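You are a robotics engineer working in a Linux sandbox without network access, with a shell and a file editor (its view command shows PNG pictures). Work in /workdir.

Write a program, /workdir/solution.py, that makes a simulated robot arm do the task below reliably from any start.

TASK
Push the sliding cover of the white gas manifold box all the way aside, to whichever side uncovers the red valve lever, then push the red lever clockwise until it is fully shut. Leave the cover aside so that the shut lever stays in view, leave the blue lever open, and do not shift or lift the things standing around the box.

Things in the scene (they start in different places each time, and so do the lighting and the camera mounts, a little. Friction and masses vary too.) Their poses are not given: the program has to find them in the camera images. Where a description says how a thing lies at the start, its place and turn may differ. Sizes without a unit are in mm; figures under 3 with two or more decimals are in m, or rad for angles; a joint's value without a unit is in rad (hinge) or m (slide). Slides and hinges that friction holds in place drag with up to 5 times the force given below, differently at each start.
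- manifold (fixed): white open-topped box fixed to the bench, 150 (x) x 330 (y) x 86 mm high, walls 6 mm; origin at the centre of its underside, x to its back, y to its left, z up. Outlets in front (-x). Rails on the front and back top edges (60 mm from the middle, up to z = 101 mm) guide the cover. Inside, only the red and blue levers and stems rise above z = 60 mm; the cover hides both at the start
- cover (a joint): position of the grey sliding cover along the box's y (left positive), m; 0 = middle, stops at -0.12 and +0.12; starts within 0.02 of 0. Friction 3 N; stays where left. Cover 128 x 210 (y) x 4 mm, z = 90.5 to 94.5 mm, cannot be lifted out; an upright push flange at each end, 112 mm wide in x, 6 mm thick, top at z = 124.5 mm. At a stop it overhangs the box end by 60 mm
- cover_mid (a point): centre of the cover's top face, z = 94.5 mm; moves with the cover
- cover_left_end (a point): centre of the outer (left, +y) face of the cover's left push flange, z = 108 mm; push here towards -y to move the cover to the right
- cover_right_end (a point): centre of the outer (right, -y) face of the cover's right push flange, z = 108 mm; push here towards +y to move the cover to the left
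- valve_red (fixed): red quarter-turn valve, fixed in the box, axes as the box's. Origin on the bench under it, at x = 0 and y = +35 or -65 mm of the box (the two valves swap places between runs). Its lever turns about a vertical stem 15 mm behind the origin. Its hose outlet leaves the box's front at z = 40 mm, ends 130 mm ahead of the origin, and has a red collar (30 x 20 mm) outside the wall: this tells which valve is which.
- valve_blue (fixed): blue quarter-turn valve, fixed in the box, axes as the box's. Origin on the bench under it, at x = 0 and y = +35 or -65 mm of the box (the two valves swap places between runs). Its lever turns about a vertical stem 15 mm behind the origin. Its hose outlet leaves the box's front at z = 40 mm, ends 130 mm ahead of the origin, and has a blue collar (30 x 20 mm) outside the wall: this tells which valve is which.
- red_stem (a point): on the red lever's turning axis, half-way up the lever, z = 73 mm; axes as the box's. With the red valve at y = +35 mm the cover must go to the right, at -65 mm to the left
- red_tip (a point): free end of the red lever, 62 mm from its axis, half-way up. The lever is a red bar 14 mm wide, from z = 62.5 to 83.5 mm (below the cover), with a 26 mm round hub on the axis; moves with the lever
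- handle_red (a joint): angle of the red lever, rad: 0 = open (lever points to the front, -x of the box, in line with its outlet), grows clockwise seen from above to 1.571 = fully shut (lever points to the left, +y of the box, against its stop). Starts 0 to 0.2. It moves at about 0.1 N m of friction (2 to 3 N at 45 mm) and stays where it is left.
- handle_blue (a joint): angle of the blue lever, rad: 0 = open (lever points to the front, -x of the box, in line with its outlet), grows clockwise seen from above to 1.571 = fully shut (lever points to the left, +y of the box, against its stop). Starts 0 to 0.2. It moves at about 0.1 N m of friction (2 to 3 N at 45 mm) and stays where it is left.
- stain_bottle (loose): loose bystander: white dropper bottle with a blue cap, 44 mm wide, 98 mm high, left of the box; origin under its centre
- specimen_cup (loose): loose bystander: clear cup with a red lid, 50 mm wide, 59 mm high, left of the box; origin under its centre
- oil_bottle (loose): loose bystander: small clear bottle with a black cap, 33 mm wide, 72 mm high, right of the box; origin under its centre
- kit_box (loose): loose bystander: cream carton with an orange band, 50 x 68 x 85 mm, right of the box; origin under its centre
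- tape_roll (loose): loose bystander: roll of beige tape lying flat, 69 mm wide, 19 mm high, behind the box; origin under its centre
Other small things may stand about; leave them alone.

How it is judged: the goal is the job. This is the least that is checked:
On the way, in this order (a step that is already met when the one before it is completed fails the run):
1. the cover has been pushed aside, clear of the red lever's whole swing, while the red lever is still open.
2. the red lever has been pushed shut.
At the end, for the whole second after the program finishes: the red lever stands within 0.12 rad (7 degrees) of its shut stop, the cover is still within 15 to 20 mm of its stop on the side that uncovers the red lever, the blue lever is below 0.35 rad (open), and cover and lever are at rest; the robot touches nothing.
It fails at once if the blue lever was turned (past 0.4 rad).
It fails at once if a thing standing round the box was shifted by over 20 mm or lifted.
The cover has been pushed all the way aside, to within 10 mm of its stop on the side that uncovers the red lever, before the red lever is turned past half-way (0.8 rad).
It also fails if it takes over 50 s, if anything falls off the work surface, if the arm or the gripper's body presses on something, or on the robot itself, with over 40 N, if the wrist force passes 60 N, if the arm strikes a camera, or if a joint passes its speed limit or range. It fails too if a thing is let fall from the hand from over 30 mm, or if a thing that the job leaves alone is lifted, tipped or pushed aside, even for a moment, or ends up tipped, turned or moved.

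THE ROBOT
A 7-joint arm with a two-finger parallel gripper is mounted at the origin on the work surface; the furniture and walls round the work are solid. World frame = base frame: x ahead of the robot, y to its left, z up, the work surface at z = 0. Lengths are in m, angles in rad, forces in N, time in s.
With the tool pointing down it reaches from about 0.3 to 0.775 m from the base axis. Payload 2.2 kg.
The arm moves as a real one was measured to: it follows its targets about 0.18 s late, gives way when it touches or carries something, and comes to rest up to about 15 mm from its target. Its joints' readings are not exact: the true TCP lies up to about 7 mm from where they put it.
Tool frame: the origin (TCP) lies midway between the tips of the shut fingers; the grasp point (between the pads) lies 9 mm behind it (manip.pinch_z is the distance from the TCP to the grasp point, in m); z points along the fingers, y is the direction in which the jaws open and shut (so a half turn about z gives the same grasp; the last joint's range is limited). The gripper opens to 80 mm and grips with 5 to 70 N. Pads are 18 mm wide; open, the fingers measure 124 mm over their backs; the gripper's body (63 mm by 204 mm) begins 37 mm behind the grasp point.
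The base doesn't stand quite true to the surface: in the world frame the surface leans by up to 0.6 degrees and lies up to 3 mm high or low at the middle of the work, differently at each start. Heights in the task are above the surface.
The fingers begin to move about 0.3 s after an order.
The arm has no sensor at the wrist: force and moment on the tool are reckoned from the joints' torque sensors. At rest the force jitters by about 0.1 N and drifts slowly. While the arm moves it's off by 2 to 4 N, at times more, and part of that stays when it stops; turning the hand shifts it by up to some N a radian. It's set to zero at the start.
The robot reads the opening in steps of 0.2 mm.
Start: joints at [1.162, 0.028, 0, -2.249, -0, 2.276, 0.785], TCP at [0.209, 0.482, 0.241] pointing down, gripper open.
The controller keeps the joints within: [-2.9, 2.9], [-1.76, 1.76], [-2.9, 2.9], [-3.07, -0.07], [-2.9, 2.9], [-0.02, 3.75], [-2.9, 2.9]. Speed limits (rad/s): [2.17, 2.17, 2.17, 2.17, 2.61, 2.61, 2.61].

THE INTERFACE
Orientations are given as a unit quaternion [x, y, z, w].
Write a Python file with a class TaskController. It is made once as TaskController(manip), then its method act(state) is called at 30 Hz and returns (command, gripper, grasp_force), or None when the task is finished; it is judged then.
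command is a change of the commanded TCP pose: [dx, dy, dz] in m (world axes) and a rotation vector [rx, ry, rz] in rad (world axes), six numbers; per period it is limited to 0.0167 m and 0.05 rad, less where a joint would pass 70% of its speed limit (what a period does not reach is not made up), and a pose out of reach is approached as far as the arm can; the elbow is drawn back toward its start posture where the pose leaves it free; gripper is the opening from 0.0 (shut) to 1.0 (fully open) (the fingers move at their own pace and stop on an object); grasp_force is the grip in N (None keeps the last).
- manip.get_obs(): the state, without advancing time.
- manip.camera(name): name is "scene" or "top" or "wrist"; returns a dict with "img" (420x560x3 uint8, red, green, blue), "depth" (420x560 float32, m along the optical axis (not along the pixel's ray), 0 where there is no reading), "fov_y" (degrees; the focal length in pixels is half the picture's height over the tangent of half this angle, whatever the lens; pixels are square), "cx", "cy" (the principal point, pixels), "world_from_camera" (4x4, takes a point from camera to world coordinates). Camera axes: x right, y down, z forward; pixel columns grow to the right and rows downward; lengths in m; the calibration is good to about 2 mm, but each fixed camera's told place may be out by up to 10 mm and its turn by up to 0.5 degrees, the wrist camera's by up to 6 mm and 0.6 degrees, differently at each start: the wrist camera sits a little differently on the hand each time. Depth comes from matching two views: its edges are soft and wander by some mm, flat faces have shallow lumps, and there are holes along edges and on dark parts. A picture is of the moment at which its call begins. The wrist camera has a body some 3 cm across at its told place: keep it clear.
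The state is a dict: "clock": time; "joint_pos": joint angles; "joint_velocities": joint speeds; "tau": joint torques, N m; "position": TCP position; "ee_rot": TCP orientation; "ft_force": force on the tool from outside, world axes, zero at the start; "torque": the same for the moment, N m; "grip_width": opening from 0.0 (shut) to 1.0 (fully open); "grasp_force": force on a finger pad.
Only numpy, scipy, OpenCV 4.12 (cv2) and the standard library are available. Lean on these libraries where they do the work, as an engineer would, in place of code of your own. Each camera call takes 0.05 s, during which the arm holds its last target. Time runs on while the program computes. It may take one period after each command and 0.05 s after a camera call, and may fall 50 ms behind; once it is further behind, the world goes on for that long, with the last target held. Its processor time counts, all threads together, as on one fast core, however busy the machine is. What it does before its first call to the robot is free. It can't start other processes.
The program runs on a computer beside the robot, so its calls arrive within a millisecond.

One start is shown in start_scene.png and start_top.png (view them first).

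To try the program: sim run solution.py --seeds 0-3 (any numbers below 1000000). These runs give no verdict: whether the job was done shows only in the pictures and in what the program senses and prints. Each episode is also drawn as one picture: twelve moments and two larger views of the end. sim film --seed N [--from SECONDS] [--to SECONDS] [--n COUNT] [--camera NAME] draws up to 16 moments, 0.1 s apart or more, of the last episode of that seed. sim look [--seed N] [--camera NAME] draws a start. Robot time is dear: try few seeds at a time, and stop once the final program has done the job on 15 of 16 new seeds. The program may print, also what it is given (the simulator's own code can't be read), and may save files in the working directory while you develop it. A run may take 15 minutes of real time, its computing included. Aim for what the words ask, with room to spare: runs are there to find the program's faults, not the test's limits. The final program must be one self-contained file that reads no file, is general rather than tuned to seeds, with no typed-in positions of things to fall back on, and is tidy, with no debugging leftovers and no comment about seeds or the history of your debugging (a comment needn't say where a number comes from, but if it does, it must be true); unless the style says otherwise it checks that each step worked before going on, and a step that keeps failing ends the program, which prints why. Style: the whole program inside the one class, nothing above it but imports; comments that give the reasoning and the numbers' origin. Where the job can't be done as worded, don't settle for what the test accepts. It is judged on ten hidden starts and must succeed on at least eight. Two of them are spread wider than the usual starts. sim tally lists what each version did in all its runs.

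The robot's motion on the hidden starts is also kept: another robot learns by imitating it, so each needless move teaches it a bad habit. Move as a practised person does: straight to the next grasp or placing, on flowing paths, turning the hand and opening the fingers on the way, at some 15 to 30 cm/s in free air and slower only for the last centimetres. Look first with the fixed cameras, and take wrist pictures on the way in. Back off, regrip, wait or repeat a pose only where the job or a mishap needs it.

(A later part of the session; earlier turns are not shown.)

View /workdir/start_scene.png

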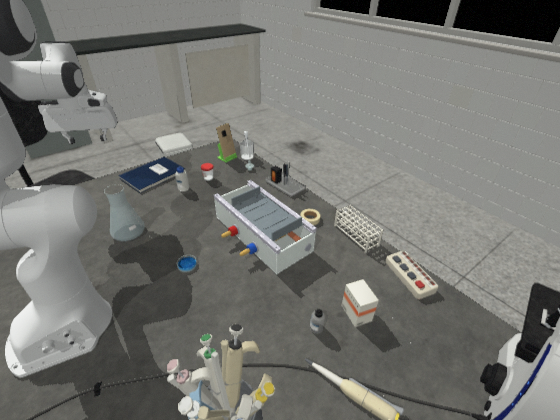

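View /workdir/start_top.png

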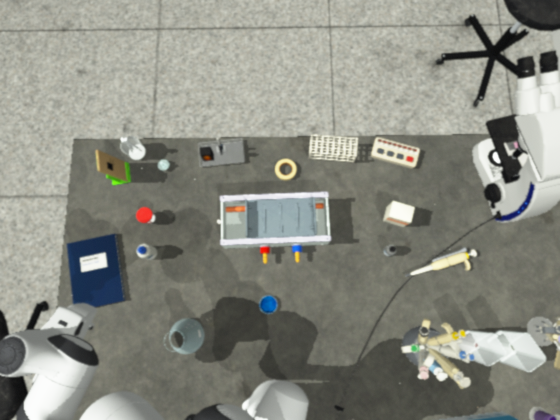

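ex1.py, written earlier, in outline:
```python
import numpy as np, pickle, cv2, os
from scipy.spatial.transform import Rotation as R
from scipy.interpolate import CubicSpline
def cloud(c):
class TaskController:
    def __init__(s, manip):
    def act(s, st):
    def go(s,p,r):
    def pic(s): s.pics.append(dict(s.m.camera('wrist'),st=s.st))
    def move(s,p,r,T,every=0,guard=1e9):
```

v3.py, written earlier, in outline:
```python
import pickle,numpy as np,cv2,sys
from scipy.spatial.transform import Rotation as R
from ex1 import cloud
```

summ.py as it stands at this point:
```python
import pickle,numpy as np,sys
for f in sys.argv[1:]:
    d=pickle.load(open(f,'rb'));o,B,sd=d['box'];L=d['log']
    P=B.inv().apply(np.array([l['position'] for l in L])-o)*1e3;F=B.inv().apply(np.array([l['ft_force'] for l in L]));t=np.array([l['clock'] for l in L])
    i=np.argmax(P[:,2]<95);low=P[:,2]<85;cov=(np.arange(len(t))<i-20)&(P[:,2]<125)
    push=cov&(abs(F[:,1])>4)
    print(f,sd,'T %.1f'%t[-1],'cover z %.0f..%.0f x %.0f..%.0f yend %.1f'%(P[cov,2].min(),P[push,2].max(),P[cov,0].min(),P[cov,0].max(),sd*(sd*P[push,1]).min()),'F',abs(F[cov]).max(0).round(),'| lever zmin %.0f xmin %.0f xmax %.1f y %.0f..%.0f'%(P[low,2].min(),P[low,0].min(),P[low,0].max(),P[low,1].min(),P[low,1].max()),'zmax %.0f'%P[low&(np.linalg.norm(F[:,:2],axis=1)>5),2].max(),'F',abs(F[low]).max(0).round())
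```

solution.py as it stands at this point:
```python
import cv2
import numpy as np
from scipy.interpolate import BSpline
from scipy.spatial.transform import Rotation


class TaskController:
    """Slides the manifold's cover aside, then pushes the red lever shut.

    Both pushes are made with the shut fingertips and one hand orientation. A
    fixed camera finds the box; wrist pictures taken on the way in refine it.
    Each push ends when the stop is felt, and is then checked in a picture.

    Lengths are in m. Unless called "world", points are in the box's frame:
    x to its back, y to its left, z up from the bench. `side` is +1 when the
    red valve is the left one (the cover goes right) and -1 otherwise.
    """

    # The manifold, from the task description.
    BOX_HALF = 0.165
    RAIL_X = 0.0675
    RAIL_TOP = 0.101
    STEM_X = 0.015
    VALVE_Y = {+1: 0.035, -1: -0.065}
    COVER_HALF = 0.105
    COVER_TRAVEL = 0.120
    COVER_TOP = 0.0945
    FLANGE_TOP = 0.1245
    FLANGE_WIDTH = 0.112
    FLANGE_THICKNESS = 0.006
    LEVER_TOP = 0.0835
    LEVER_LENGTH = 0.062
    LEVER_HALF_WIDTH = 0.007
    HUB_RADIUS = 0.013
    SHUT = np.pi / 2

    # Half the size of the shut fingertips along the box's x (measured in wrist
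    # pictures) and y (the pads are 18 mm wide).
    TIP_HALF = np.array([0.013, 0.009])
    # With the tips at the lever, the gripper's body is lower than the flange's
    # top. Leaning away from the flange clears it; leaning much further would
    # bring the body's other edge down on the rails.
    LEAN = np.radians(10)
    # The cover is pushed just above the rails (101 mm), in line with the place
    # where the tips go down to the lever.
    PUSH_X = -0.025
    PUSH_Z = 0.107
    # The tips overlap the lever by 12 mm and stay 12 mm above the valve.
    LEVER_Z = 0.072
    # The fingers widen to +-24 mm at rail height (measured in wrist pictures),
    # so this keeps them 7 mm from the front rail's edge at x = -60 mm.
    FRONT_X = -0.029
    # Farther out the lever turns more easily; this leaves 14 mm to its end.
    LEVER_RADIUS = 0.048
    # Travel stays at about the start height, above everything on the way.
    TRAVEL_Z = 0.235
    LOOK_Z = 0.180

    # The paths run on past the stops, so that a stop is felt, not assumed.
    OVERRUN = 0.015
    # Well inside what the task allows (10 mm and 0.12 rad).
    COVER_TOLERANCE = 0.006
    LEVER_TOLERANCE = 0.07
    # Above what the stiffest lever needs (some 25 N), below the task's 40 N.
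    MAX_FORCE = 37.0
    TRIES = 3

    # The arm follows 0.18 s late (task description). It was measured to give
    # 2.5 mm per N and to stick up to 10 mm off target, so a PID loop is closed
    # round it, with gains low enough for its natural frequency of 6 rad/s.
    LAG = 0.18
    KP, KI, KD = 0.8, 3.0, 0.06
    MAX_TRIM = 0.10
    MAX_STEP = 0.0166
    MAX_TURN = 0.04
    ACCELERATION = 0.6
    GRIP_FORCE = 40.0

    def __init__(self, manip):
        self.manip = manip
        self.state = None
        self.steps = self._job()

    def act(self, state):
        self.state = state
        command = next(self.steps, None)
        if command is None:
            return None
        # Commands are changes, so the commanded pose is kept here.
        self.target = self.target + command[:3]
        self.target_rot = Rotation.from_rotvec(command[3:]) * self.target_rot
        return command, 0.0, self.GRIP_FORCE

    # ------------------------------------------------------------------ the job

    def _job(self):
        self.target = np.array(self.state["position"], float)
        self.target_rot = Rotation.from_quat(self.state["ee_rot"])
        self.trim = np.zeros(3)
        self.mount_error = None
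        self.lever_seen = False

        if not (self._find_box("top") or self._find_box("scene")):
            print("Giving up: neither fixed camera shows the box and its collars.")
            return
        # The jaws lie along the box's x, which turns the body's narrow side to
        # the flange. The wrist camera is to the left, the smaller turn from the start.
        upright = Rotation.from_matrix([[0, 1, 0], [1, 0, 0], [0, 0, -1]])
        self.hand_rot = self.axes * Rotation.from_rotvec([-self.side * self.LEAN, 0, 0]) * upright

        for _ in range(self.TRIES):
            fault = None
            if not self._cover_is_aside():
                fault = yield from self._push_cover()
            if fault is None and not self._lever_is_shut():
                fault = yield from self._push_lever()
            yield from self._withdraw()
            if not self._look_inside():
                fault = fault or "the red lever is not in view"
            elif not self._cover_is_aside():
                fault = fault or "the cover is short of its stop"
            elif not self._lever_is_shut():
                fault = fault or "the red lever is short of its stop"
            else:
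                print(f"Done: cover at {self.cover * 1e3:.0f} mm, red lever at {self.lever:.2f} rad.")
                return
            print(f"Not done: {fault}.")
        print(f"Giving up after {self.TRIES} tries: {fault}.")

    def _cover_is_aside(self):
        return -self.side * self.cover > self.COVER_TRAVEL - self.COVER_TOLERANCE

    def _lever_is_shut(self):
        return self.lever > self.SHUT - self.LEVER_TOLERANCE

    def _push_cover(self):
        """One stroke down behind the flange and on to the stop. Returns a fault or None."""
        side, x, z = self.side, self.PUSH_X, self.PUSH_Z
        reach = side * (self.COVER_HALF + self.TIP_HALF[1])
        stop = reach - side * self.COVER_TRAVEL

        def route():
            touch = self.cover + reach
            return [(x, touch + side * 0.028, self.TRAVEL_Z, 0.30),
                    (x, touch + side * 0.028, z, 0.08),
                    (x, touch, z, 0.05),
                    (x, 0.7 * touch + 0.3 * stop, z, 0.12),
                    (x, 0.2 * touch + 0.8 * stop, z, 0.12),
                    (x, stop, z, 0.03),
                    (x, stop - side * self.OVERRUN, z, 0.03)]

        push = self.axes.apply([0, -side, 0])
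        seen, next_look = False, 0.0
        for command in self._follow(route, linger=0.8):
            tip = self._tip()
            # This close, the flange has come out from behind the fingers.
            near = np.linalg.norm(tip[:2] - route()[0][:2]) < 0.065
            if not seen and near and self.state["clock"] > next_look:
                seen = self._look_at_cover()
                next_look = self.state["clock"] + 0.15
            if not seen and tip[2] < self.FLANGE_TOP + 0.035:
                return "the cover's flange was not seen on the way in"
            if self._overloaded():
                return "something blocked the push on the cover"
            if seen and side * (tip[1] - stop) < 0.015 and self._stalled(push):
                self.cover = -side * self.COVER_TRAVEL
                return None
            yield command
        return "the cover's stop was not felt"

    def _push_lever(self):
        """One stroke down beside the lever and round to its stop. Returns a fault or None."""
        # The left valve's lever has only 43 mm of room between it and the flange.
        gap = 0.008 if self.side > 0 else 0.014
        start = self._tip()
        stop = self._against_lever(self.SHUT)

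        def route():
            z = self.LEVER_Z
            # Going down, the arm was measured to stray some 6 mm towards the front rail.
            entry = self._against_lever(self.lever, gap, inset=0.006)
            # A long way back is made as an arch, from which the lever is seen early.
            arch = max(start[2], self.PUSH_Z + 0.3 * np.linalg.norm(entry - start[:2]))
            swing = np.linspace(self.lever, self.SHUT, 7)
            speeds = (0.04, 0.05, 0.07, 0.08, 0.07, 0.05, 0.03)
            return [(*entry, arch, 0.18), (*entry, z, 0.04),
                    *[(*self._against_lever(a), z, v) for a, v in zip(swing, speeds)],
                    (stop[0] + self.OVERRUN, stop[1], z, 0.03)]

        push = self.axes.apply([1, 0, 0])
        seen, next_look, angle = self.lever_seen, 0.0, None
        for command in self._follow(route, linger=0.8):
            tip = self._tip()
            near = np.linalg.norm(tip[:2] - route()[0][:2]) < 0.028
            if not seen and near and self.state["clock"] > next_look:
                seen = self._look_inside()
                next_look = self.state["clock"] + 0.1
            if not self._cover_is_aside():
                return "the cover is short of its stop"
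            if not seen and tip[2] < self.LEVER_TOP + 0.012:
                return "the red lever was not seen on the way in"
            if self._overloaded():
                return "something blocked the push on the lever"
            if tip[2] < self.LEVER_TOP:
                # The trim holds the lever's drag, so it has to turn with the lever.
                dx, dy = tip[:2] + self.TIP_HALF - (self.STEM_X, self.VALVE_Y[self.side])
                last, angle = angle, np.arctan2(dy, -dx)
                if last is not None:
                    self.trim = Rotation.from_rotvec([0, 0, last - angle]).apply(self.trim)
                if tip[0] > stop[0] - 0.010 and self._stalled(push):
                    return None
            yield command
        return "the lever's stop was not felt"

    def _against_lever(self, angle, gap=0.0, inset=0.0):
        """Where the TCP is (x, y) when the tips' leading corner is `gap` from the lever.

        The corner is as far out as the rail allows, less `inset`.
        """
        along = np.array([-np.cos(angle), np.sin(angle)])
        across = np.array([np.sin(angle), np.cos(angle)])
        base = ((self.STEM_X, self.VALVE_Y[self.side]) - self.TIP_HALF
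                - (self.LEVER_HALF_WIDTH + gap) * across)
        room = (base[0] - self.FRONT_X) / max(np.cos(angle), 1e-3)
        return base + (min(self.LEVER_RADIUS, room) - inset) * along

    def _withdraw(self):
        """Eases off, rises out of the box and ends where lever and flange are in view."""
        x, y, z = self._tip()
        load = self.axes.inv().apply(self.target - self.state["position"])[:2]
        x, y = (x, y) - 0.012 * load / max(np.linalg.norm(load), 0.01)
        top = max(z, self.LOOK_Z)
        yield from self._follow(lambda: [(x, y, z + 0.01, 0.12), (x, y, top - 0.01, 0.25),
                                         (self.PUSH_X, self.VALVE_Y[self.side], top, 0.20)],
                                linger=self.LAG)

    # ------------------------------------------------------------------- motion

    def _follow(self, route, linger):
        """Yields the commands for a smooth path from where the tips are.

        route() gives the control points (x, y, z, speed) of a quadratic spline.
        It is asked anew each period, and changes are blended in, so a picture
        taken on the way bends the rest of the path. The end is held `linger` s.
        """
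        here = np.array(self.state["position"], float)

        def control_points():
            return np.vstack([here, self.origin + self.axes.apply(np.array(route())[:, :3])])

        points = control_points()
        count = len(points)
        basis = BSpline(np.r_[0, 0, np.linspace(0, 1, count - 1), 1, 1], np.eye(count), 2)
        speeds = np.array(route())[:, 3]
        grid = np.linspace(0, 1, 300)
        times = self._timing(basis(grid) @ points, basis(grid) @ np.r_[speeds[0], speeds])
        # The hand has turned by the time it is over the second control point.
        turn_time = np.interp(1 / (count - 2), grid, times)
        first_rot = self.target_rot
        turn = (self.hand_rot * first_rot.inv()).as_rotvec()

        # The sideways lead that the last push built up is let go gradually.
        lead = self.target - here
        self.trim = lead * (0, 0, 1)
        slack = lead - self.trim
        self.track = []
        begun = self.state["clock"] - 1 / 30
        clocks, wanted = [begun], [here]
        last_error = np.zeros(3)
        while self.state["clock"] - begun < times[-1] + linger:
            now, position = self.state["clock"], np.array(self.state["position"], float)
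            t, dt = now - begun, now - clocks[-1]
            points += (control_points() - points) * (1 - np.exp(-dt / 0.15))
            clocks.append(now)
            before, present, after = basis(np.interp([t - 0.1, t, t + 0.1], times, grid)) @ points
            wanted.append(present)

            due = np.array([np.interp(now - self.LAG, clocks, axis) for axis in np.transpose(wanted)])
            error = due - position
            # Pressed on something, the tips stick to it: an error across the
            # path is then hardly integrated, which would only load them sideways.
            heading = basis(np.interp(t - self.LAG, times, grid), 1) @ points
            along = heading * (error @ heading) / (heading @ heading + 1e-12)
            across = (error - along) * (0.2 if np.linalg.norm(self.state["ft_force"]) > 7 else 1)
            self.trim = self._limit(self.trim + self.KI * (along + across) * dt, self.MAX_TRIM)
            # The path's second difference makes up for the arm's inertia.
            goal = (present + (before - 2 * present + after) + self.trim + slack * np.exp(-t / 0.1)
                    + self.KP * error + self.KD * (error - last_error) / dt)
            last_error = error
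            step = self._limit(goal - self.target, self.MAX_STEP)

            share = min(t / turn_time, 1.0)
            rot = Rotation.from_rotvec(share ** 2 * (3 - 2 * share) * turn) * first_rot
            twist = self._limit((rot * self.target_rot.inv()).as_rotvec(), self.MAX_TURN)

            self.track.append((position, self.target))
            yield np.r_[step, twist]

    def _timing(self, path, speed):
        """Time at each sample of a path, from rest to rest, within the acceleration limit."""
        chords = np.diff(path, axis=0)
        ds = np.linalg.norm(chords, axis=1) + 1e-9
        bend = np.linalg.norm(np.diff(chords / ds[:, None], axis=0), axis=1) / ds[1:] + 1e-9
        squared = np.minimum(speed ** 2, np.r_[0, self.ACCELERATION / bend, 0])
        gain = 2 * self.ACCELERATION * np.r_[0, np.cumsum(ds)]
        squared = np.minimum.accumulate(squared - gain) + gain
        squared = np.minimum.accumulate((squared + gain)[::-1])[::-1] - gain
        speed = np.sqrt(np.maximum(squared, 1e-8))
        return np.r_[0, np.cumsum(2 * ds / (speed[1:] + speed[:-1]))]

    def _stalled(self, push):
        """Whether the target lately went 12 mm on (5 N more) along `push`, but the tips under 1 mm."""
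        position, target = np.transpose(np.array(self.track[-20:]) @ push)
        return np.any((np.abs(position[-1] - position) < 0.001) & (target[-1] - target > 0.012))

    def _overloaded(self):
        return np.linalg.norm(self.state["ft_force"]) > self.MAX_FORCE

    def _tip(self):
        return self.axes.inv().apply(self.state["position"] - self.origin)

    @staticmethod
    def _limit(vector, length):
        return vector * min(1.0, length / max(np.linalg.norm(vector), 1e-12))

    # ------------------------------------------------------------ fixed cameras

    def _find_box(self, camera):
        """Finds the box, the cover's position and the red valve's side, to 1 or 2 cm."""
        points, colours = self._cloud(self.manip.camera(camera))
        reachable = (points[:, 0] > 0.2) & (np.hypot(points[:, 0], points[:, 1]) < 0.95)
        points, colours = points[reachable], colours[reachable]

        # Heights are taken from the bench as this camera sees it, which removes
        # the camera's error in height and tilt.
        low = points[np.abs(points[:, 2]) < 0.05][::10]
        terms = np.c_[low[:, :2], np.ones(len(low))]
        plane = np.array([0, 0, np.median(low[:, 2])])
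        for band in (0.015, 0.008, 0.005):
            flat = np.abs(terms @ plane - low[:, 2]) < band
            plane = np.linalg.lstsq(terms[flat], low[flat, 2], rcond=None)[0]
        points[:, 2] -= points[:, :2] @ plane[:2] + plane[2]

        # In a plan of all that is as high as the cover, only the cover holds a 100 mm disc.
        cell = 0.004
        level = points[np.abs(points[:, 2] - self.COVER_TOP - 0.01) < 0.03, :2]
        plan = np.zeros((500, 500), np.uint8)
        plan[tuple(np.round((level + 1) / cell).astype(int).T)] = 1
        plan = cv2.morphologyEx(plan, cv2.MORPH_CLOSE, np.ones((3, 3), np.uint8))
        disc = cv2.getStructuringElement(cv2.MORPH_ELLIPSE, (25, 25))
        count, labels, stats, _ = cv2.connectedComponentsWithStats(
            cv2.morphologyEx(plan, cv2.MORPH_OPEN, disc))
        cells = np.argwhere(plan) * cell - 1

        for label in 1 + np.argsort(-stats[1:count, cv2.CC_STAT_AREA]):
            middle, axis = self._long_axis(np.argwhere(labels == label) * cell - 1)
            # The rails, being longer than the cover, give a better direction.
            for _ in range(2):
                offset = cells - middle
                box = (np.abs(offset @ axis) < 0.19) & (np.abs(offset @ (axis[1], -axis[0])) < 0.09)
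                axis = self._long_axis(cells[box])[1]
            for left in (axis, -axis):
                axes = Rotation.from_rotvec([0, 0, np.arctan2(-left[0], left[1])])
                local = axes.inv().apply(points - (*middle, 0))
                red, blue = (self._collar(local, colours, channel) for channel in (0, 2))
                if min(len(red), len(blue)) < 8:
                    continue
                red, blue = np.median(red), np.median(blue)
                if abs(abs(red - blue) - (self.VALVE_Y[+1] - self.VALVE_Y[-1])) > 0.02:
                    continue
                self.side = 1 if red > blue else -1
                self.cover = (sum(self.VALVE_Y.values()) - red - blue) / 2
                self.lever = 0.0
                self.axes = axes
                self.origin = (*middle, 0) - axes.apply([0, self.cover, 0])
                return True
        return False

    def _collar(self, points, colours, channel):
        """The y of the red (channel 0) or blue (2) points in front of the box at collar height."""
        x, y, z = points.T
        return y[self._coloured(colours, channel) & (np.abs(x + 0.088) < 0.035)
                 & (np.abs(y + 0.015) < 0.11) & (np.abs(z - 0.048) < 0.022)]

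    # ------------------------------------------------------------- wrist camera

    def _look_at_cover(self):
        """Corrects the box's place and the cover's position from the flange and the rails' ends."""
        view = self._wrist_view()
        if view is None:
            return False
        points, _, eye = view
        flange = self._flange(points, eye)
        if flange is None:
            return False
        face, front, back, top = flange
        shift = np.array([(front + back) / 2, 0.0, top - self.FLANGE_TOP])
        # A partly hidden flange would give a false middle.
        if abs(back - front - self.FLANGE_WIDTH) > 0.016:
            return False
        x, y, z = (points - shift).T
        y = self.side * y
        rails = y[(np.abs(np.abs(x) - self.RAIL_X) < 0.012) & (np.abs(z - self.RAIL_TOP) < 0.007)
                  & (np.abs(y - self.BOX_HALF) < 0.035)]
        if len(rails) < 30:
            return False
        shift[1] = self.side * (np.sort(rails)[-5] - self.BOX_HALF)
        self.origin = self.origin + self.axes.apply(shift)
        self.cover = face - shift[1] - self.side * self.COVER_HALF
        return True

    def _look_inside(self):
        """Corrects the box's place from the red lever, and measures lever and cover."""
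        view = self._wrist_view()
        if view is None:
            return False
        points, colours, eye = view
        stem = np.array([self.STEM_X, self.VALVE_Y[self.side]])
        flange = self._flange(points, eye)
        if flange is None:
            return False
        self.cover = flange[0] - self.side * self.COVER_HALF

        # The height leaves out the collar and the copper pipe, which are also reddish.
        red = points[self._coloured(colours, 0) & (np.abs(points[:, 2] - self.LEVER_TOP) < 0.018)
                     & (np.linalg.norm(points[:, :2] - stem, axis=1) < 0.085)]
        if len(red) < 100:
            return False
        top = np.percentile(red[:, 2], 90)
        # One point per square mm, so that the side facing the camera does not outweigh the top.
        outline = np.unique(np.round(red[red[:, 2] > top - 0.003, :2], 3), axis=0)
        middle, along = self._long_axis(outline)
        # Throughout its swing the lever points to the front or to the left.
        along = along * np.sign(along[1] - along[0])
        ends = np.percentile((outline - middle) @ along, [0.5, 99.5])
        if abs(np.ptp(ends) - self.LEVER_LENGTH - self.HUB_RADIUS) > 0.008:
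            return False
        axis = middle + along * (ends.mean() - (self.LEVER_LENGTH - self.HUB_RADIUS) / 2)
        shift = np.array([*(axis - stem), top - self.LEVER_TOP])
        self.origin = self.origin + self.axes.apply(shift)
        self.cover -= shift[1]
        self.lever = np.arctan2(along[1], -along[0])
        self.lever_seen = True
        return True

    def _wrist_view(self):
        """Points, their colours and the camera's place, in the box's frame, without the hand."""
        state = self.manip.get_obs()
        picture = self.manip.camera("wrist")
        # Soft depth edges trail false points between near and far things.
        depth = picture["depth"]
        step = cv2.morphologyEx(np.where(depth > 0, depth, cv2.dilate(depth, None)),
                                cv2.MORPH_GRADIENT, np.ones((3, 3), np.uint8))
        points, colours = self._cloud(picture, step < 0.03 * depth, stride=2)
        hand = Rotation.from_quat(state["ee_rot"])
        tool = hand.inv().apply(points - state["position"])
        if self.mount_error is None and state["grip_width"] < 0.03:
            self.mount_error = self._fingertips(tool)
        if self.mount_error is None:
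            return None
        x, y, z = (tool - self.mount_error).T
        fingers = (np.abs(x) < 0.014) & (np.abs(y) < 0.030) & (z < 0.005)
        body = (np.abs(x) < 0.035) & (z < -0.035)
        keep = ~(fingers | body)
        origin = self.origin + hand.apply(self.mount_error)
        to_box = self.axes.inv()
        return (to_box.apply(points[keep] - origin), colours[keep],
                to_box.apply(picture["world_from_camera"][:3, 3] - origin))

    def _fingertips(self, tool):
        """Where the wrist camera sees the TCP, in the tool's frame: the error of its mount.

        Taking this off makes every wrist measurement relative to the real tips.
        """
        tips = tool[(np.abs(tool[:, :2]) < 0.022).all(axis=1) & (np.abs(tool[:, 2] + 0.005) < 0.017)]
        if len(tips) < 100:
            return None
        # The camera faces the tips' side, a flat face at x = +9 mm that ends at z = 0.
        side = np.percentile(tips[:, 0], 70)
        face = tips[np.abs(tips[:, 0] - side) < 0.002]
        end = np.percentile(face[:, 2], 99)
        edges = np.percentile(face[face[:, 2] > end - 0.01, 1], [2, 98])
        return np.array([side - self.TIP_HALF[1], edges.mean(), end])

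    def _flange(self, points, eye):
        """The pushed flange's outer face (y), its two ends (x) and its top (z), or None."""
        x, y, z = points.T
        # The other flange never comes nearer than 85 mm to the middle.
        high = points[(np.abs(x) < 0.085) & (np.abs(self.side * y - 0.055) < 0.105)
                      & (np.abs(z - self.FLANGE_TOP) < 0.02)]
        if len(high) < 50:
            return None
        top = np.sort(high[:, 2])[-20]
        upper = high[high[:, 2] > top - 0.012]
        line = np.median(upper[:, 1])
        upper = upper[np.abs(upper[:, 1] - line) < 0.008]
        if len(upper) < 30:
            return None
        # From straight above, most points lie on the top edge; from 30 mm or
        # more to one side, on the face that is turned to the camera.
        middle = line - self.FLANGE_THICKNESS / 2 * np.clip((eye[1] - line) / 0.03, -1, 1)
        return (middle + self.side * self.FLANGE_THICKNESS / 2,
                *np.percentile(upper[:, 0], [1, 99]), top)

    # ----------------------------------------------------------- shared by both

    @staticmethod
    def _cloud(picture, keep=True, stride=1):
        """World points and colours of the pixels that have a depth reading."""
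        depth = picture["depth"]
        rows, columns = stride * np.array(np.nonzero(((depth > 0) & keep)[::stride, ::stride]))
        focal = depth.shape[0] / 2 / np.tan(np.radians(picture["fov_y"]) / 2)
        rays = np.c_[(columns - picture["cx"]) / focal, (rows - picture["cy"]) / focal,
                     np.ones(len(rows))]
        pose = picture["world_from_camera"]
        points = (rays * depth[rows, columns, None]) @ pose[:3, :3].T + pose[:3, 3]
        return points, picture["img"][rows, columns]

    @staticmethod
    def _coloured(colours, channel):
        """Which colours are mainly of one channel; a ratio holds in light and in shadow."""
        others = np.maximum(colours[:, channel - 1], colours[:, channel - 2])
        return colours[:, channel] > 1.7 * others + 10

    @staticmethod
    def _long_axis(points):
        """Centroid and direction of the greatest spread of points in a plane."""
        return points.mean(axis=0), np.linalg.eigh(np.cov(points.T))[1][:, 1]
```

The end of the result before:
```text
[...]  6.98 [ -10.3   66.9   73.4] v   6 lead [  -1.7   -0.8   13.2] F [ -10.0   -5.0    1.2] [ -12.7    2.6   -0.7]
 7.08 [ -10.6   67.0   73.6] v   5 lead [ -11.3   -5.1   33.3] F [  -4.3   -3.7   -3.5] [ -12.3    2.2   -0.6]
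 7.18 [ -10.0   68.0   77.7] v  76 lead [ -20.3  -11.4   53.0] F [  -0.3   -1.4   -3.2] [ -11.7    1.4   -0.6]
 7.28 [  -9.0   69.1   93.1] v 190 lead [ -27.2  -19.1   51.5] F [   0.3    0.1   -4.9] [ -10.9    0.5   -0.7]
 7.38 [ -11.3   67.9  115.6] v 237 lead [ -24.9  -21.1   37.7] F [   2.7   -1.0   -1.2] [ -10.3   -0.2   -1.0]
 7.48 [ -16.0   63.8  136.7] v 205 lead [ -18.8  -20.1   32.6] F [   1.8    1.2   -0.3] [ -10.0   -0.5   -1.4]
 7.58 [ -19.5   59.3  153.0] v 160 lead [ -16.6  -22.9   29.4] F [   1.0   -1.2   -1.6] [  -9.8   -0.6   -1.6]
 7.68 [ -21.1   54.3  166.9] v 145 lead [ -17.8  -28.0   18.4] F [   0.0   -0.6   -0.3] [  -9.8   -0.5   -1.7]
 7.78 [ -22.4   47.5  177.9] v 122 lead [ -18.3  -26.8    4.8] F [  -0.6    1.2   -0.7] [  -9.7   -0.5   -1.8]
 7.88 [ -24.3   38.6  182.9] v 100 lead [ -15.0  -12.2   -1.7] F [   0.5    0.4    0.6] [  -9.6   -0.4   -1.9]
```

```bash
cd /workdir; cat > v5.py <<'E'
import pickle,numpy as np,cv2,sys,glob
from scipy.spatial.transform import Rotation as R
from ex1 import cloud
from v3 import plot
rows=[]
for f in sorted(glob.glob('ex/r_*')):
    d=pickle.load(open(f,'rb'));c=d['pics'][1];st=c['st'];ok=c['depth']>0;P=cloud(c)[ok];C=c['img'][ok][:,::-1]
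    T=R.from_quat(st['ee_rot']).inv().apply(P-st['position']);m=T[:,2]<.02
    h=cv2.applyColorMap(np.clip((c['depth']-.06)/.08*255,0,255).astype('u1'),cv2.COLORMAP_TURBO)
    n=m&(abs(T[:,1])<.014)
    rows.append(np.hstack([cv2.resize(c['img'][270:420,230:430,::-1],(480,360)),cv2.resize(h[270:420,230:430],(480,360)),plot(T[m],C[m],1,2,(-.03,.0301),(-.06,.02001),6000)[:360],plot(T[n],C[n],0,2,(-.015,.0351),(-.06,.02001),6000)[:360]]));print(f)
cv2.imwrite('a.png',np.vstack(rows))
E
python3 v5.py
```

View /workdir/a.png

```text
ex/r_556_106.pkl
ex/r_558_127.pkl
ex/r_565_-36.pkl
ex/r_642_-129.pkl
```

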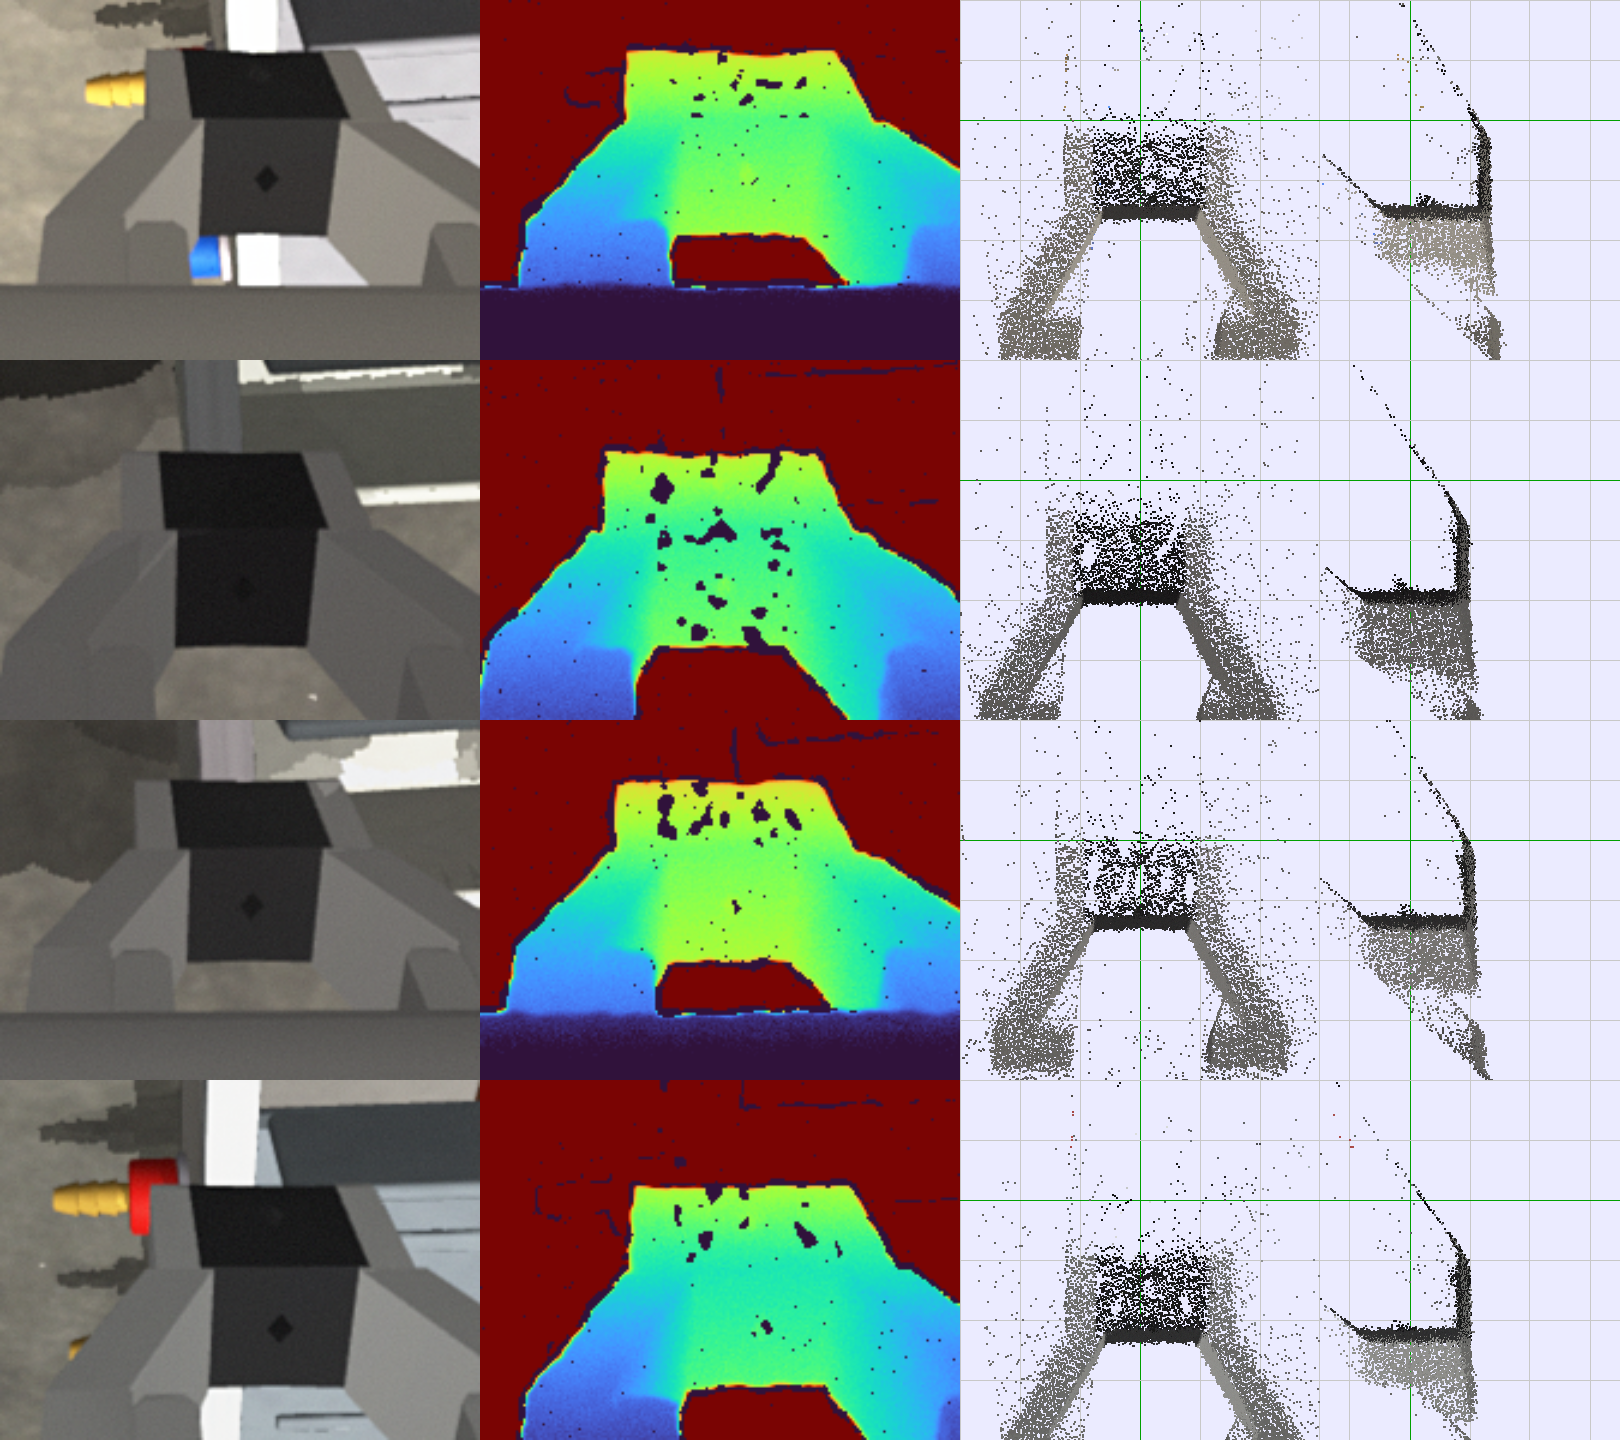

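```bash
cd /workdir; cat solution.py > touch.py; cat >> touch.py <<'E'

_B=TaskController
class TaskController(_B):
    def _job(s):
        s.target=np.array(s.state["position"],float);s.target_rot=Rotation.from_quat(s.state["ee_rot"]);s.trim=np.zeros(3);s.mount_error=None
        s._find_box('top');s.hand_rot=s.axes*Rotation.from_matrix([[0,1,0],[1,0,0],[0,0,-1]])
        y=s.cover+.02
        yield from s._follow(lambda:[(0,y,.235,.3),(0,y,.125,.1)],.5)
        P,C,e=s._wrist_view();m=(abs(P[:,0])<.03)&(abs(P[:,1]-y)<.04)&(abs(P[:,2]-.095)<.02)
        z=np.median(P[m,2]);print('mount',s.mount_error*1e3,'cover seen at',z*1e3)
        f0=s.state['ft_force'][2]
        for c in s._follow(lambda:[(0,y,.1,.015),(0,y,.08,.015)],0):
            if s.state['ft_force'][2]-f0>7: print('contact',s._tip()*1e3,'TCP above cover',(s._tip()[2]-z)*1e3);break
            yield c
        yield from s._follow(lambda:[(0,y,.11,.1),(0,y,.13,.1)],0)
E
sim run touch.py --seeds 5-6
```

```text
seed 5: ran (6.43 s)
  peaks (forces smoothed over 0.04 s; joint_speed as a share of its limit): {'wrist_N': 6.53, 'joint_speed': 0.29}
  printed:
    mount [ 3.1983554   1.22916059 -2.9365244 ] cover seen at 93.2419845214632
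    contact [ 1.2478863  45.19890643 98.52987516] TCP above cover 5.287890636025333
seed 6: ran (7.23 s)
  peaks (forces smoothed over 0.04 s; joint_speed as a share of its limit): {'wrist_N': 6.33, 'joint_speed': 0.31}
  printed:
    mount [-0.01145857  1.75954474 -9.42761114] cover seen at 95.45342415298214
    contact [ 1.62473176 35.93109892 99.93753023] TCP above cover 4.484106073784341
seed 5 drawn, picture: /workdir/pics/film_18_5.png
seed 6 drawn, picture: /workdir/pics/film_18_6.png
2 run
```

```bash
cd /workdir; python3 - <<'E'
s=open('solution.py').read()
def rep(a,b):
    global s
    assert s.count(a)==1,a
    s=s.replace(a,b)
rep("        # The camera faces the tips' side, a flat face at x = +9 mm that ends at z = 0.\n",
"""        # The camera faces the tips' side, a flat face at x = +9 mm. The part of it
        # that shows ends 5 mm short of the TCP (measured by touching the cover).
""")
rep("edges.mean(), end])","edges.mean(), end + 0.005])")
rep("""    # The tips overlap the lever by 12 mm and stay 12 mm above the valve.
    LEVER_Z = 0.072""","""    # The tips overlap the lever by 13 mm and stay 10 mm above the valve.
    LEVER_Z = 0.070""")
rep("gap = 0.008 if","gap = 0.011 if")
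rep("""    FLANGE_THICKNESS = 0.006""","""    FLANGE_THICKNESS = 0.006""")
rep("""    RAIL_X = 0.0675
""","""    RAIL_X = 0.0675  # midway between a rail's inner edge and the box's outside
""")
rep('''        self.state = None
        self.steps = self._job()
''','''        self.state = None
        # What the cameras have told so far.
        self.origin = self.axes = self.side = None  # the box's frame in the world
        self.cover = self.lever = None              # the two joints' values
        self.lever_seen = False
        self.mount_error = None                     # of the wrist camera, in the tool's frame
        # The motion loop.
        self.target = self.target_rot = None        # the commanded pose
        self.hand_rot = None                        # the orientation for both pushes
        self.trim = np.zeros(3)                     # the loop's integral term
        self.track = []                             # (position, target) along the present path
        self.steps = self._job()
''')
rep('''        self.trim = np.zeros(3)
        self.mount_error = None
        self.lever_seen = False

''','\n')
rep("""        # The other flange never comes nearer than 85 mm to the middle.
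""","""        # The other flange stays 85 mm or more to the other side of the middle.
""")
rep("""        # The height leaves out the collar and the copper pipe, which are also reddish.""","""        # The height leaves out the red collar and the reddish copper pipe.""")
open('solution.py','w').write(s)
E
cat > mis.py <<'E'

_B2=TaskController
class TaskController(_B2):
    nc=nl=0
    def _push_cover(s):
        s.nc+=1;g=super()._push_cover()
        if s.nc>1: return (yield from g)
        for c in g:
            t=s._tip()
            if t[2]<.115 and s.side*t[1]<.012: s.cover=-s.side*.12;print('INJECT cover false stall');return None
            yield c
    def _push_lever(s):
        s.nl+=1;g=super()._push_lever()
        if s.nl!=2: return (yield from g)
        for c in g:
            t=s._tip()
            if t[2]<.08 and t[1]>s.VALVE_Y[s.side]+.018: print('INJECT lever false stall');return None
            yield c
E
rm ex/r_*; cat solution.py hook.py mis.py > dev2.py; sim run dev2.py --seeds 5,7 || sim run dev2.py --seeds 6-7;  python3 summ.py ex/r_*
```

```text
seed 5: ran (13.05 s)
  peaks (forces smoothed over 0.04 s; joint_speed as a share of its limit): {'wrist_N': 40.61, 'joint_speed': 0.29}
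  printed:
    box [548.7 104.6   0. ] yaw -7.7 side 1 cover 25
    1.58 _look_at_cover True tip [-85.3 186.6 204.4] shift [5.5 3.4 7.4] cover 17.6 lever 0.000 [3.2 1.1 2.1]
    INJECT cover false stall
    4.13 _look_inside True tip [-17.9   9.4 104.4] shift [ 0.3  0.9 -3.3] cover -102.8 lever 0.149 None
    5.08 _look_inside True tip [-23.2  38.3 189.1] shift [ 2.1 -0.2  0.6] cover -114.1 lever 0.136 None
    Not done: the cover is short of its stop.
    INJECT lever false stall
    8.80 _look_inside True tip [-26.1  37.7 184.2] shift [-0.8 -1.3  0.5] cover -112.5 lever 1.455 None
    Not done: the cover is short of its stop.
    8.80 _look_at_cover False tip [-26.1  37.7 184.2] shift [0. 0. 0.] cover -112.5 lever 1.455 [3.2 1.1 2.1]
    8.97 _look_at_cover False tip [-25.4  32.8 184.3] shift [0. 0. 0.] cover -112.5 lever 1.455 [3.2 1.1 2.1]
    9.15 _look_at_cover True tip [-26.2  70.4 188.1] shift [  0.9 -31.4  -0.3] cover -81.2 lever 1.455 [3.2 1.1 2.1]
    11.70 _look_inside False tip [-21.8  37.9 187. ] shift [0. 0. 0.] cover -90.5 lever 1.455 None
    Not done: something blocked the push on the cover.
    Giving up after 3 tries: something blocked the push on the cover.
    /workdir/ex/r_553_75.pkl
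seed 7: ran (15.67 s)
  peaks (forces smoothed over 0.04 s; joint_speed as a share of its limit): {'wrist_N': 27.3, 'joint_speed': 0.41}
  printed:
    box [551.8 131.1   0. ] yaw -8.4 side -1 cover -0
    2.18 _look_at_cover True tip [-75.8 -95.3 201.7] shift [ 6.3 -0.6  6.7] cover -6.7 lever 0.000 [-0.5 -2.1 -1.8]
    INJECT cover false stall
    5.20 _look_inside True tip [-19.4 -69.4 116.6] shift [ 0.1 -1.1 -1.1] cover 111.3 lever 0.075 None
    6.05 _look_inside True tip [-18.8 -55.9 187.8] shift [ 1.4 -2.1  0.1] cover 110.7 lever 0.079 None
    Not done: the cover is short of its stop.
    6.05 _look_at_cover True tip [-16.5 -59.5 187.7] shift [-2.3  3.7  0.1] cover 107.2 lever 0.079 [-0.5 -2.1 -1.8]
    INJECT lever false stall
    11.28 _look_inside True tip [-31.1 -61.9 185. ] shift [ 1.3 -4.6  0.2] cover 112.7 lever 1.147 None
    Not done: the cover is short of its stop.
    11.28 _look_at_cover True tip [-29.8 -77.1 185.1] shift [-1.3 15.2 -0.1] cover 98.1 lever 1.147 [-0.5 -2.1 -1.8]
    14.32 _look_inside True tip [-24.7 -56.5 182.3] shift [  1.6 -14.3   0.2] cover 120.5 lever 1.140 None
    Not done: something blocked the push on the cover.
    Giving up after 3 tries: something blocked the push on the cover.
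    /workdir/ex/r_558_126.pkl
seed 5 drawn, picture: /workdir/pics/film_20_5.png
seed 7 drawn, picture: /workdir/pics/film_20_7.png
2 run
ex/r_553_75.pkl 1 T 11.7 cover z 103..105 x -22..-18 yend 32.8 F [ 9. 15. 11.] | lever zmin 67 xmin -28 xmax -15.1 y 44..102 zmax 71 F [ 8. 23.  4.]
ex/r_558_126.pkl -1 T 14.3 cover z 103..106 x -30..-17 yend 0.1 F [ 8. 17.  6.] | lever zmin 69 xmin -33 xmax -22.1 y -90..-34 zmax 70 F [ 4. 10.  3.]
```

```bash
cd /workdir; python3 - <<'E'
s=open('solution.py').read()
def rep(a,b):
    global s
    assert s.count(a)==1,a
    s=s.replace(a,b)
rep("        self.lever_seen = False\n","""        self.box_refined = False                    # by a wrist picture
        self.inside_seen = False                    # since the cover was last pushed
""")
rep("""        seen, next_look = False, 0.0
""","""        next_look = 0.0
        self.inside_seen = False
""")
rep('''            if not seen and near and self.state["clock"] > next_look:
                seen = self._look_at_cover()
                next_look = self.state["clock"] + 0.15
            if not seen and tip[2] <''','''            if not self.box_refined and near and self.state["clock"] > next_look:
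                self._look_at_cover()
                next_look = self.state["clock"] + 0.15
            if not self.box_refined and tip[2] <''')
rep('''            if seen and side * (tip[1] - stop) < 0.015 and self._stalled(push):
''','''            if self._at_stop(push, side * (tip[1] - stop), self.COVER_TRAVEL + side * self.cover):
''')
rep('''        seen, next_look, angle = self.lever_seen, 0.0, None
''','''        next_look, angle = 0.0, None
''')
rep('''            if not seen and near and self.state["clock"] > next_look:
                seen = self._look_inside()
''','''            if not self.inside_seen and near and self.state["clock"] > next_look:
                self._look_inside()
''')
rep("if not seen and tip[2] < self.LEVER_TOP","if not self.inside_seen and tip[2] < self.LEVER_TOP")
rep('''                if tip[0] > stop[0] - 0.008 and self._stalled(push):'''.replace("0.008","0.010"),'''                if self._at_stop(push, stop[0] - tip[0], stop[0] - self._against_lever(self.lever)[0]):''')
a=s.index("    def _stalled");b=s.index("    def _overloaded")
s=s[:a]+'''    def _at_stop(self, push, left, stroke):
        """Whether a push along `push` (world), with `left` of its `stroke` to go, has met the stop.

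        It has if the target lately went 12 mm on (5 N more) but the tips under
        1 mm. Taking up the friction feels the same, so only the stroke's end counts.
        """
        if left > min(0.015, stroke / 2):
            return False
        position, target = np.transpose(np.array(self.track[-20:]) @ push)
        return np.any((np.abs(position[-1] - position) < 0.001) & (target[-1] - target > 0.012))

'''+s[b:]
a=s.index("        x, y, z = (points - shift).T");b=s.index("    def _look_inside")
s=s[:a]+'''        # Each line of sight is cut with the plane of the rails' tops. The rails
        # end where the lines start to pass by them, and some must be seen to do so.
        rail_top = self.RAIL_TOP + shift[2]
        points = points[points[:, 2] < rail_top + 0.007]
        x, y, _ = (eye + (points - eye) * (rail_top - eye[2]) / (points[:, 2:] - eye[2]) - shift).T
        y = self.side * y
        in_line = (np.abs(np.abs(x) - self.RAIL_X) < 0.008) & (np.abs(y - self.BOX_HALF) < 0.04)
        rails = y[in_line & (points[:, 2] > rail_top - 0.005)]
        if len(rails) < 30:
            return False
        end = np.sort(rails)[-5]
        if np.count_nonzero(in_line & (y > end + 0.005)) < 10:
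            return False
        shift[1] = self.side * (end - self.BOX_HALF)
        self.origin = self.origin + self.axes.apply(shift)
        self.cover = face - shift[1] - self.side * self.COVER_HALF
        self.box_refined = True
        return True

'''+s[b:]
rep("self.lever_seen = True","self.inside_seen = True")
rep("TRIES = 3","TRIES = 4")
open('solution.py','w').write(s)
E
cat > off3.py <<'E'
import pickle,numpy as np,glob
from solution import TaskController as T
np.set_printoptions(suppress=True,linewidth=200,precision=1)
class M:
    def camera(s,n): return s.c[n]
    def get_obs(s): return s.c['wrist']['st']
m=M()
for f in sorted(glob.glob('ex/*.pkl')):
    d=pickle.load(open(f,'rb'));print(f)
    top=d.get('top') or d['pics'][0];pics=d['pics'][5:15] if 'top' in d else d['pics'][1:]
    for i,p in enumerate(pics):
        m.c=dict(top=top,wrist=p);t=T(m);t._find_box('top');t.state=p['st'];o=t.origin;tip=t._tip()
        print(' ',tip*1e3,t._look_at_cover(),t.axes.inv().apply(t.origin-o)*1e3,round(t.cover*1e3,1))
E
python3 off3.py
```

```text
ex/e_0.551.pkl
  [-162.5  216.2  229.6] False [0. 0. 0.] 24.9
  [-96.7 185.2 225.5] True [5.  4.5 7.7] 16.4
  [-48.5 163.5 221.8] True [6.  3.2 6.9] 17.2
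  [-26.4 156.5 220.1] True [6.  3.4 6.7] 16.8
  [-26.9 155.6 214.8] True [5.8 3.2 6.6] 17.0
  [-22.6 157.7 170.2] True [4.9 4.9 6.5] 16.2
  [-20.7 157.8 120.4] False [0. 0. 0.] 24.9
  [-20.5 157.7 109.6] True [24.8  5.6 -6.6] 17.3
  [-16.2 148.2 107. ] True [ 3.3  4.6 -3.7] 18.0
  [-14.4 128.8 104.2] True [2.7 3.7 3.6] 13.7
ex/e_0.556.pkl
  [-268.3  201.9  232. ] False [0. 0. 0.] 14.5
  [-205.6  113.6  229.1] False [0. 0. 0.] 14.5
  [-155.    27.4  227.4] False [0. 0. 0.] 14.5
  [-101.7  -44.8  226.6] True [13.1  1.3  8.2] 6.8
  [ -57.3 -102.1  224.2] True [14.7 -1.1  6.8] 6.1
  [ -28.8 -139.9  222.2] True [14.  -4.9  6. ] 9.7
  [ -18.9 -146.4  219.1] True [14.7 -4.8  5.9] 10.0
  [ -19.3 -145.9  214.9] True [14.  -3.9  5.6] 9.3
  [ -15.4 -146.5  171.9] True [14.4 -4.3  5.7] 10.9
  [ -14.9 -147.   121. ] False [0. 0. 0.] 14.5
ex/r_553_75.pkl
  [-79.8 190.  211.8] True [5.5 4.5 7.4] 16.5
  [-12.1  13.7 108.5] False [0. 0. 0.] 24.9
  [-15.4  42.4 193.8] False [0. 0. 0.] 24.9
  [-19.   40.4 189.4] False [0. 0. 0.] 24.9
  [-18.2  38.7 190.7] False [0. 0. 0.] 24.9
  [-18.3  35.6 189.5] False [0. 0. 0.] 24.9
  [-18.3  41.7 193. ] False [0. 0. 0.] 24.9
  [-13.8   9.2 191.9] False [0. 0. 0.] 24.9
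ex/r_558_126.pkl
  [-69.5 -95.9 208.4] True [ 6.3 -0.9  6.7] -6.4
  [-13.  -71.  122.2] False [0. 0. 0.] -0.2
  [-10.9 -59.6 193.5] False [0. 0. 0.] -0.2
  [-13.5 -61.3 193.8] False [0. 0. 0.] -0.2
  [-24.3 -66.5 191. ] False [0. 0. 0.] -0.2
  [-24.  -67.8 191.2] False [0. 0. 0.] -0.2
  [-17.6 -60.2 188.4] True [ 5.3 18.6  6.3] 98.1
```

```bash
cd /workdir; python3 - <<'E'
s=open('solution.py').read()
a=s.index("        # Each line of sight is cut");b=s.index("        shift[1] = self.side * (end")
s=s[:a]+'''        points, eye = (points - shift) * (1, self.side, 1), (eye - shift) * (1, self.side, 1)
        x, y, z = points.T
        rails = y[(np.abs(np.abs(x) - self.RAIL_X) < 0.012) & (np.abs(z - self.RAIL_TOP) < 0.010)
                  & (np.abs(y - self.BOX_HALF) < 0.035)]
        if len(rails) < 30:
            return False
        end = np.sort(rails)[-5]
        # That is the rails' end, not the picture's, if lines of sight pass beyond it at their height.
        low = points[z < self.RAIL_TOP]
        x, y, _ = (eye + (low - eye) * (self.RAIL_TOP - eye[2]) / (low[:, 2:] - eye[2])).T
        if np.count_nonzero((np.abs(np.abs(x) - self.RAIL_X) < 0.008) & (y > end + 0.005)) < 10:
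            return False
'''+s[b:]
open('solution.py','w').write(s)
E
python3 off3.py | grep -E "True|ex/"; rm ex/r_*; cat solution.py hook.py mis.py > dev2.py; sim run dev2.py --seeds 6-7
```

```text
ex/e_0.551.pkl
  [-96.7 185.2 225.5] True [5.  3.5 7.7] 17.4
  [-48.5 163.5 221.8] True [6.  2.7 6.9] 17.7
  [-26.4 156.5 220.1] True [6.  3.  6.7] 17.1
  [-26.9 155.6 214.8] True [5.8 2.7 6.6] 17.6
  [-22.6 157.7 170.2] True [4.9 4.1 6.5] 17.0
  [-20.5 157.7 109.6] True [24.8  3.2 -6.6] 19.6
  [-16.2 148.2 107. ] True [ 3.3  4.9 -3.7] 17.6
  [-14.4 128.8 104.2] True [2.7 1.8 3.6] 15.6
ex/e_0.556.pkl
  [-101.7  -44.8  226.6] True [13.1  2.   8.2] 6.1
  [ -57.3 -102.1  224.2] True [14.7 -0.8  6.8] 5.8
  [ -28.8 -139.9  222.2] True [14.  -5.2  6. ] 10.1
  [ -18.9 -146.4  219.1] True [14.7 -4.5  5.9] 9.7
  [ -19.3 -145.9  214.9] True [14.  -3.9  5.6] 9.3
  [ -15.4 -146.5  171.9] True [14.4 -4.   5.7] 10.7
ex/r_553_75.pkl
  [-79.8 190.  211.8] True [5.5 3.6 7.4] 17.4
ex/r_558_126.pkl
  [-69.5 -95.9 208.4] True [ 6.3 -0.6  6.7] -6.7
  [-17.6 -60.2 188.4] True [ 5.3 18.5  6.3] 98.3
seed 6: ran (16.18 s)
  peaks (forces smoothed over 0.04 s; joint_speed as a share of its limit): {'wrist_N': 21.34, 'joint_speed': 0.28}
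  printed:
    box [ 635.4 -122.8    0. ] yaw -2.2 side 1 cover 16
    2.32 _look_at_cover True tip [-79.  199.5 197.8] shift [11.3 -2.9  8.4] cover 17.8 lever 0.000 [-0.   1.5 -4.7]
    INJECT cover false stall
    4.80 _look_inside True tip [-18.9   9.8 105.8] shift [-4.5  0.1 -2.3] cover -104.1 lever 0.169 None
    5.75 _look_inside True tip [-20.9  38.4 188. ] shift [ 1.1 -2.   0.9] cover -114.1 lever 0.174 None
    Not done: the cover is short of its stop.
    INJECT lever false stall
    9.43 _look_inside True tip [-28.7  36.4 185.2] shift [-0.9 -0.6 -0.2] cover -113.1 lever 1.281 None
    Not done: the cover is short of its stop.
    12.12 _look_inside True tip [-20.5  34.6 112.5] shift [-0.8  1.5 -0.5] cover -119.5 lever 1.287 None
    14.83 _look_inside True tip [-26.   33.6 182.6] shift [ 0.3 -1.1  0.4] cover -120.5 lever 1.603 None
    Done: cover at -120 mm, red lever at 1.60 rad.
    /workdir/ex/r_642_-128.pkl
seed 7: ran (17.12 s)
  peaks (forces smoothed over 0.04 s; joint_speed as a share of its limit): {'wrist_N': 21.92, 'joint_speed': 0.41}
  printed:
    box [551.8 131.1   0. ] yaw -8.4 side -1 cover -0
    2.18 _look_at_cover True tip [-75.8 -95.3 201.7] shift [ 6.3 -0.6  6.7] cover -6.7 lever 0.000 [-0.5 -2.1 -1.8]
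    INJECT cover false stall
    5.20 _look_inside True tip [-19.4 -69.4 116.6] shift [ 0.1 -1.1 -1.1] cover 111.3 lever 0.075 None
    6.05 _look_inside True tip [-18.8 -55.9 187.8] shift [ 1.4 -2.1  0.1] cover 110.7 lever 0.079 None
    Not done: the cover is short of its stop.
    9.27 _look_inside True tip [-19.  -71.  120.1] shift [-1.1  1.9 -0.1] cover 120.6 lever 0.080 None
    INJECT lever false stall
    12.02 _look_inside True tip [-30.1 -62.5 183.8] shift [ 0.5 -3.1  0.3] cover 122.2 lever 1.117 None
    Not done: the red lever is short of its stop.
    15.77 _look_inside True tip [-25.4 -66.7 184.7] shift [-0.4 -0.1 -0.1] cover 122.3 lever 1.558 None
    Done: cover at 122 mm, red lever at 1.56 rad.
    /workdir/ex/r_558_125.pkl
seed 6 drawn, picture: /workdir/pics/film_22_6.png
seed 7 drawn, picture: /workdir/pics/film_22_7.png
2 run
```

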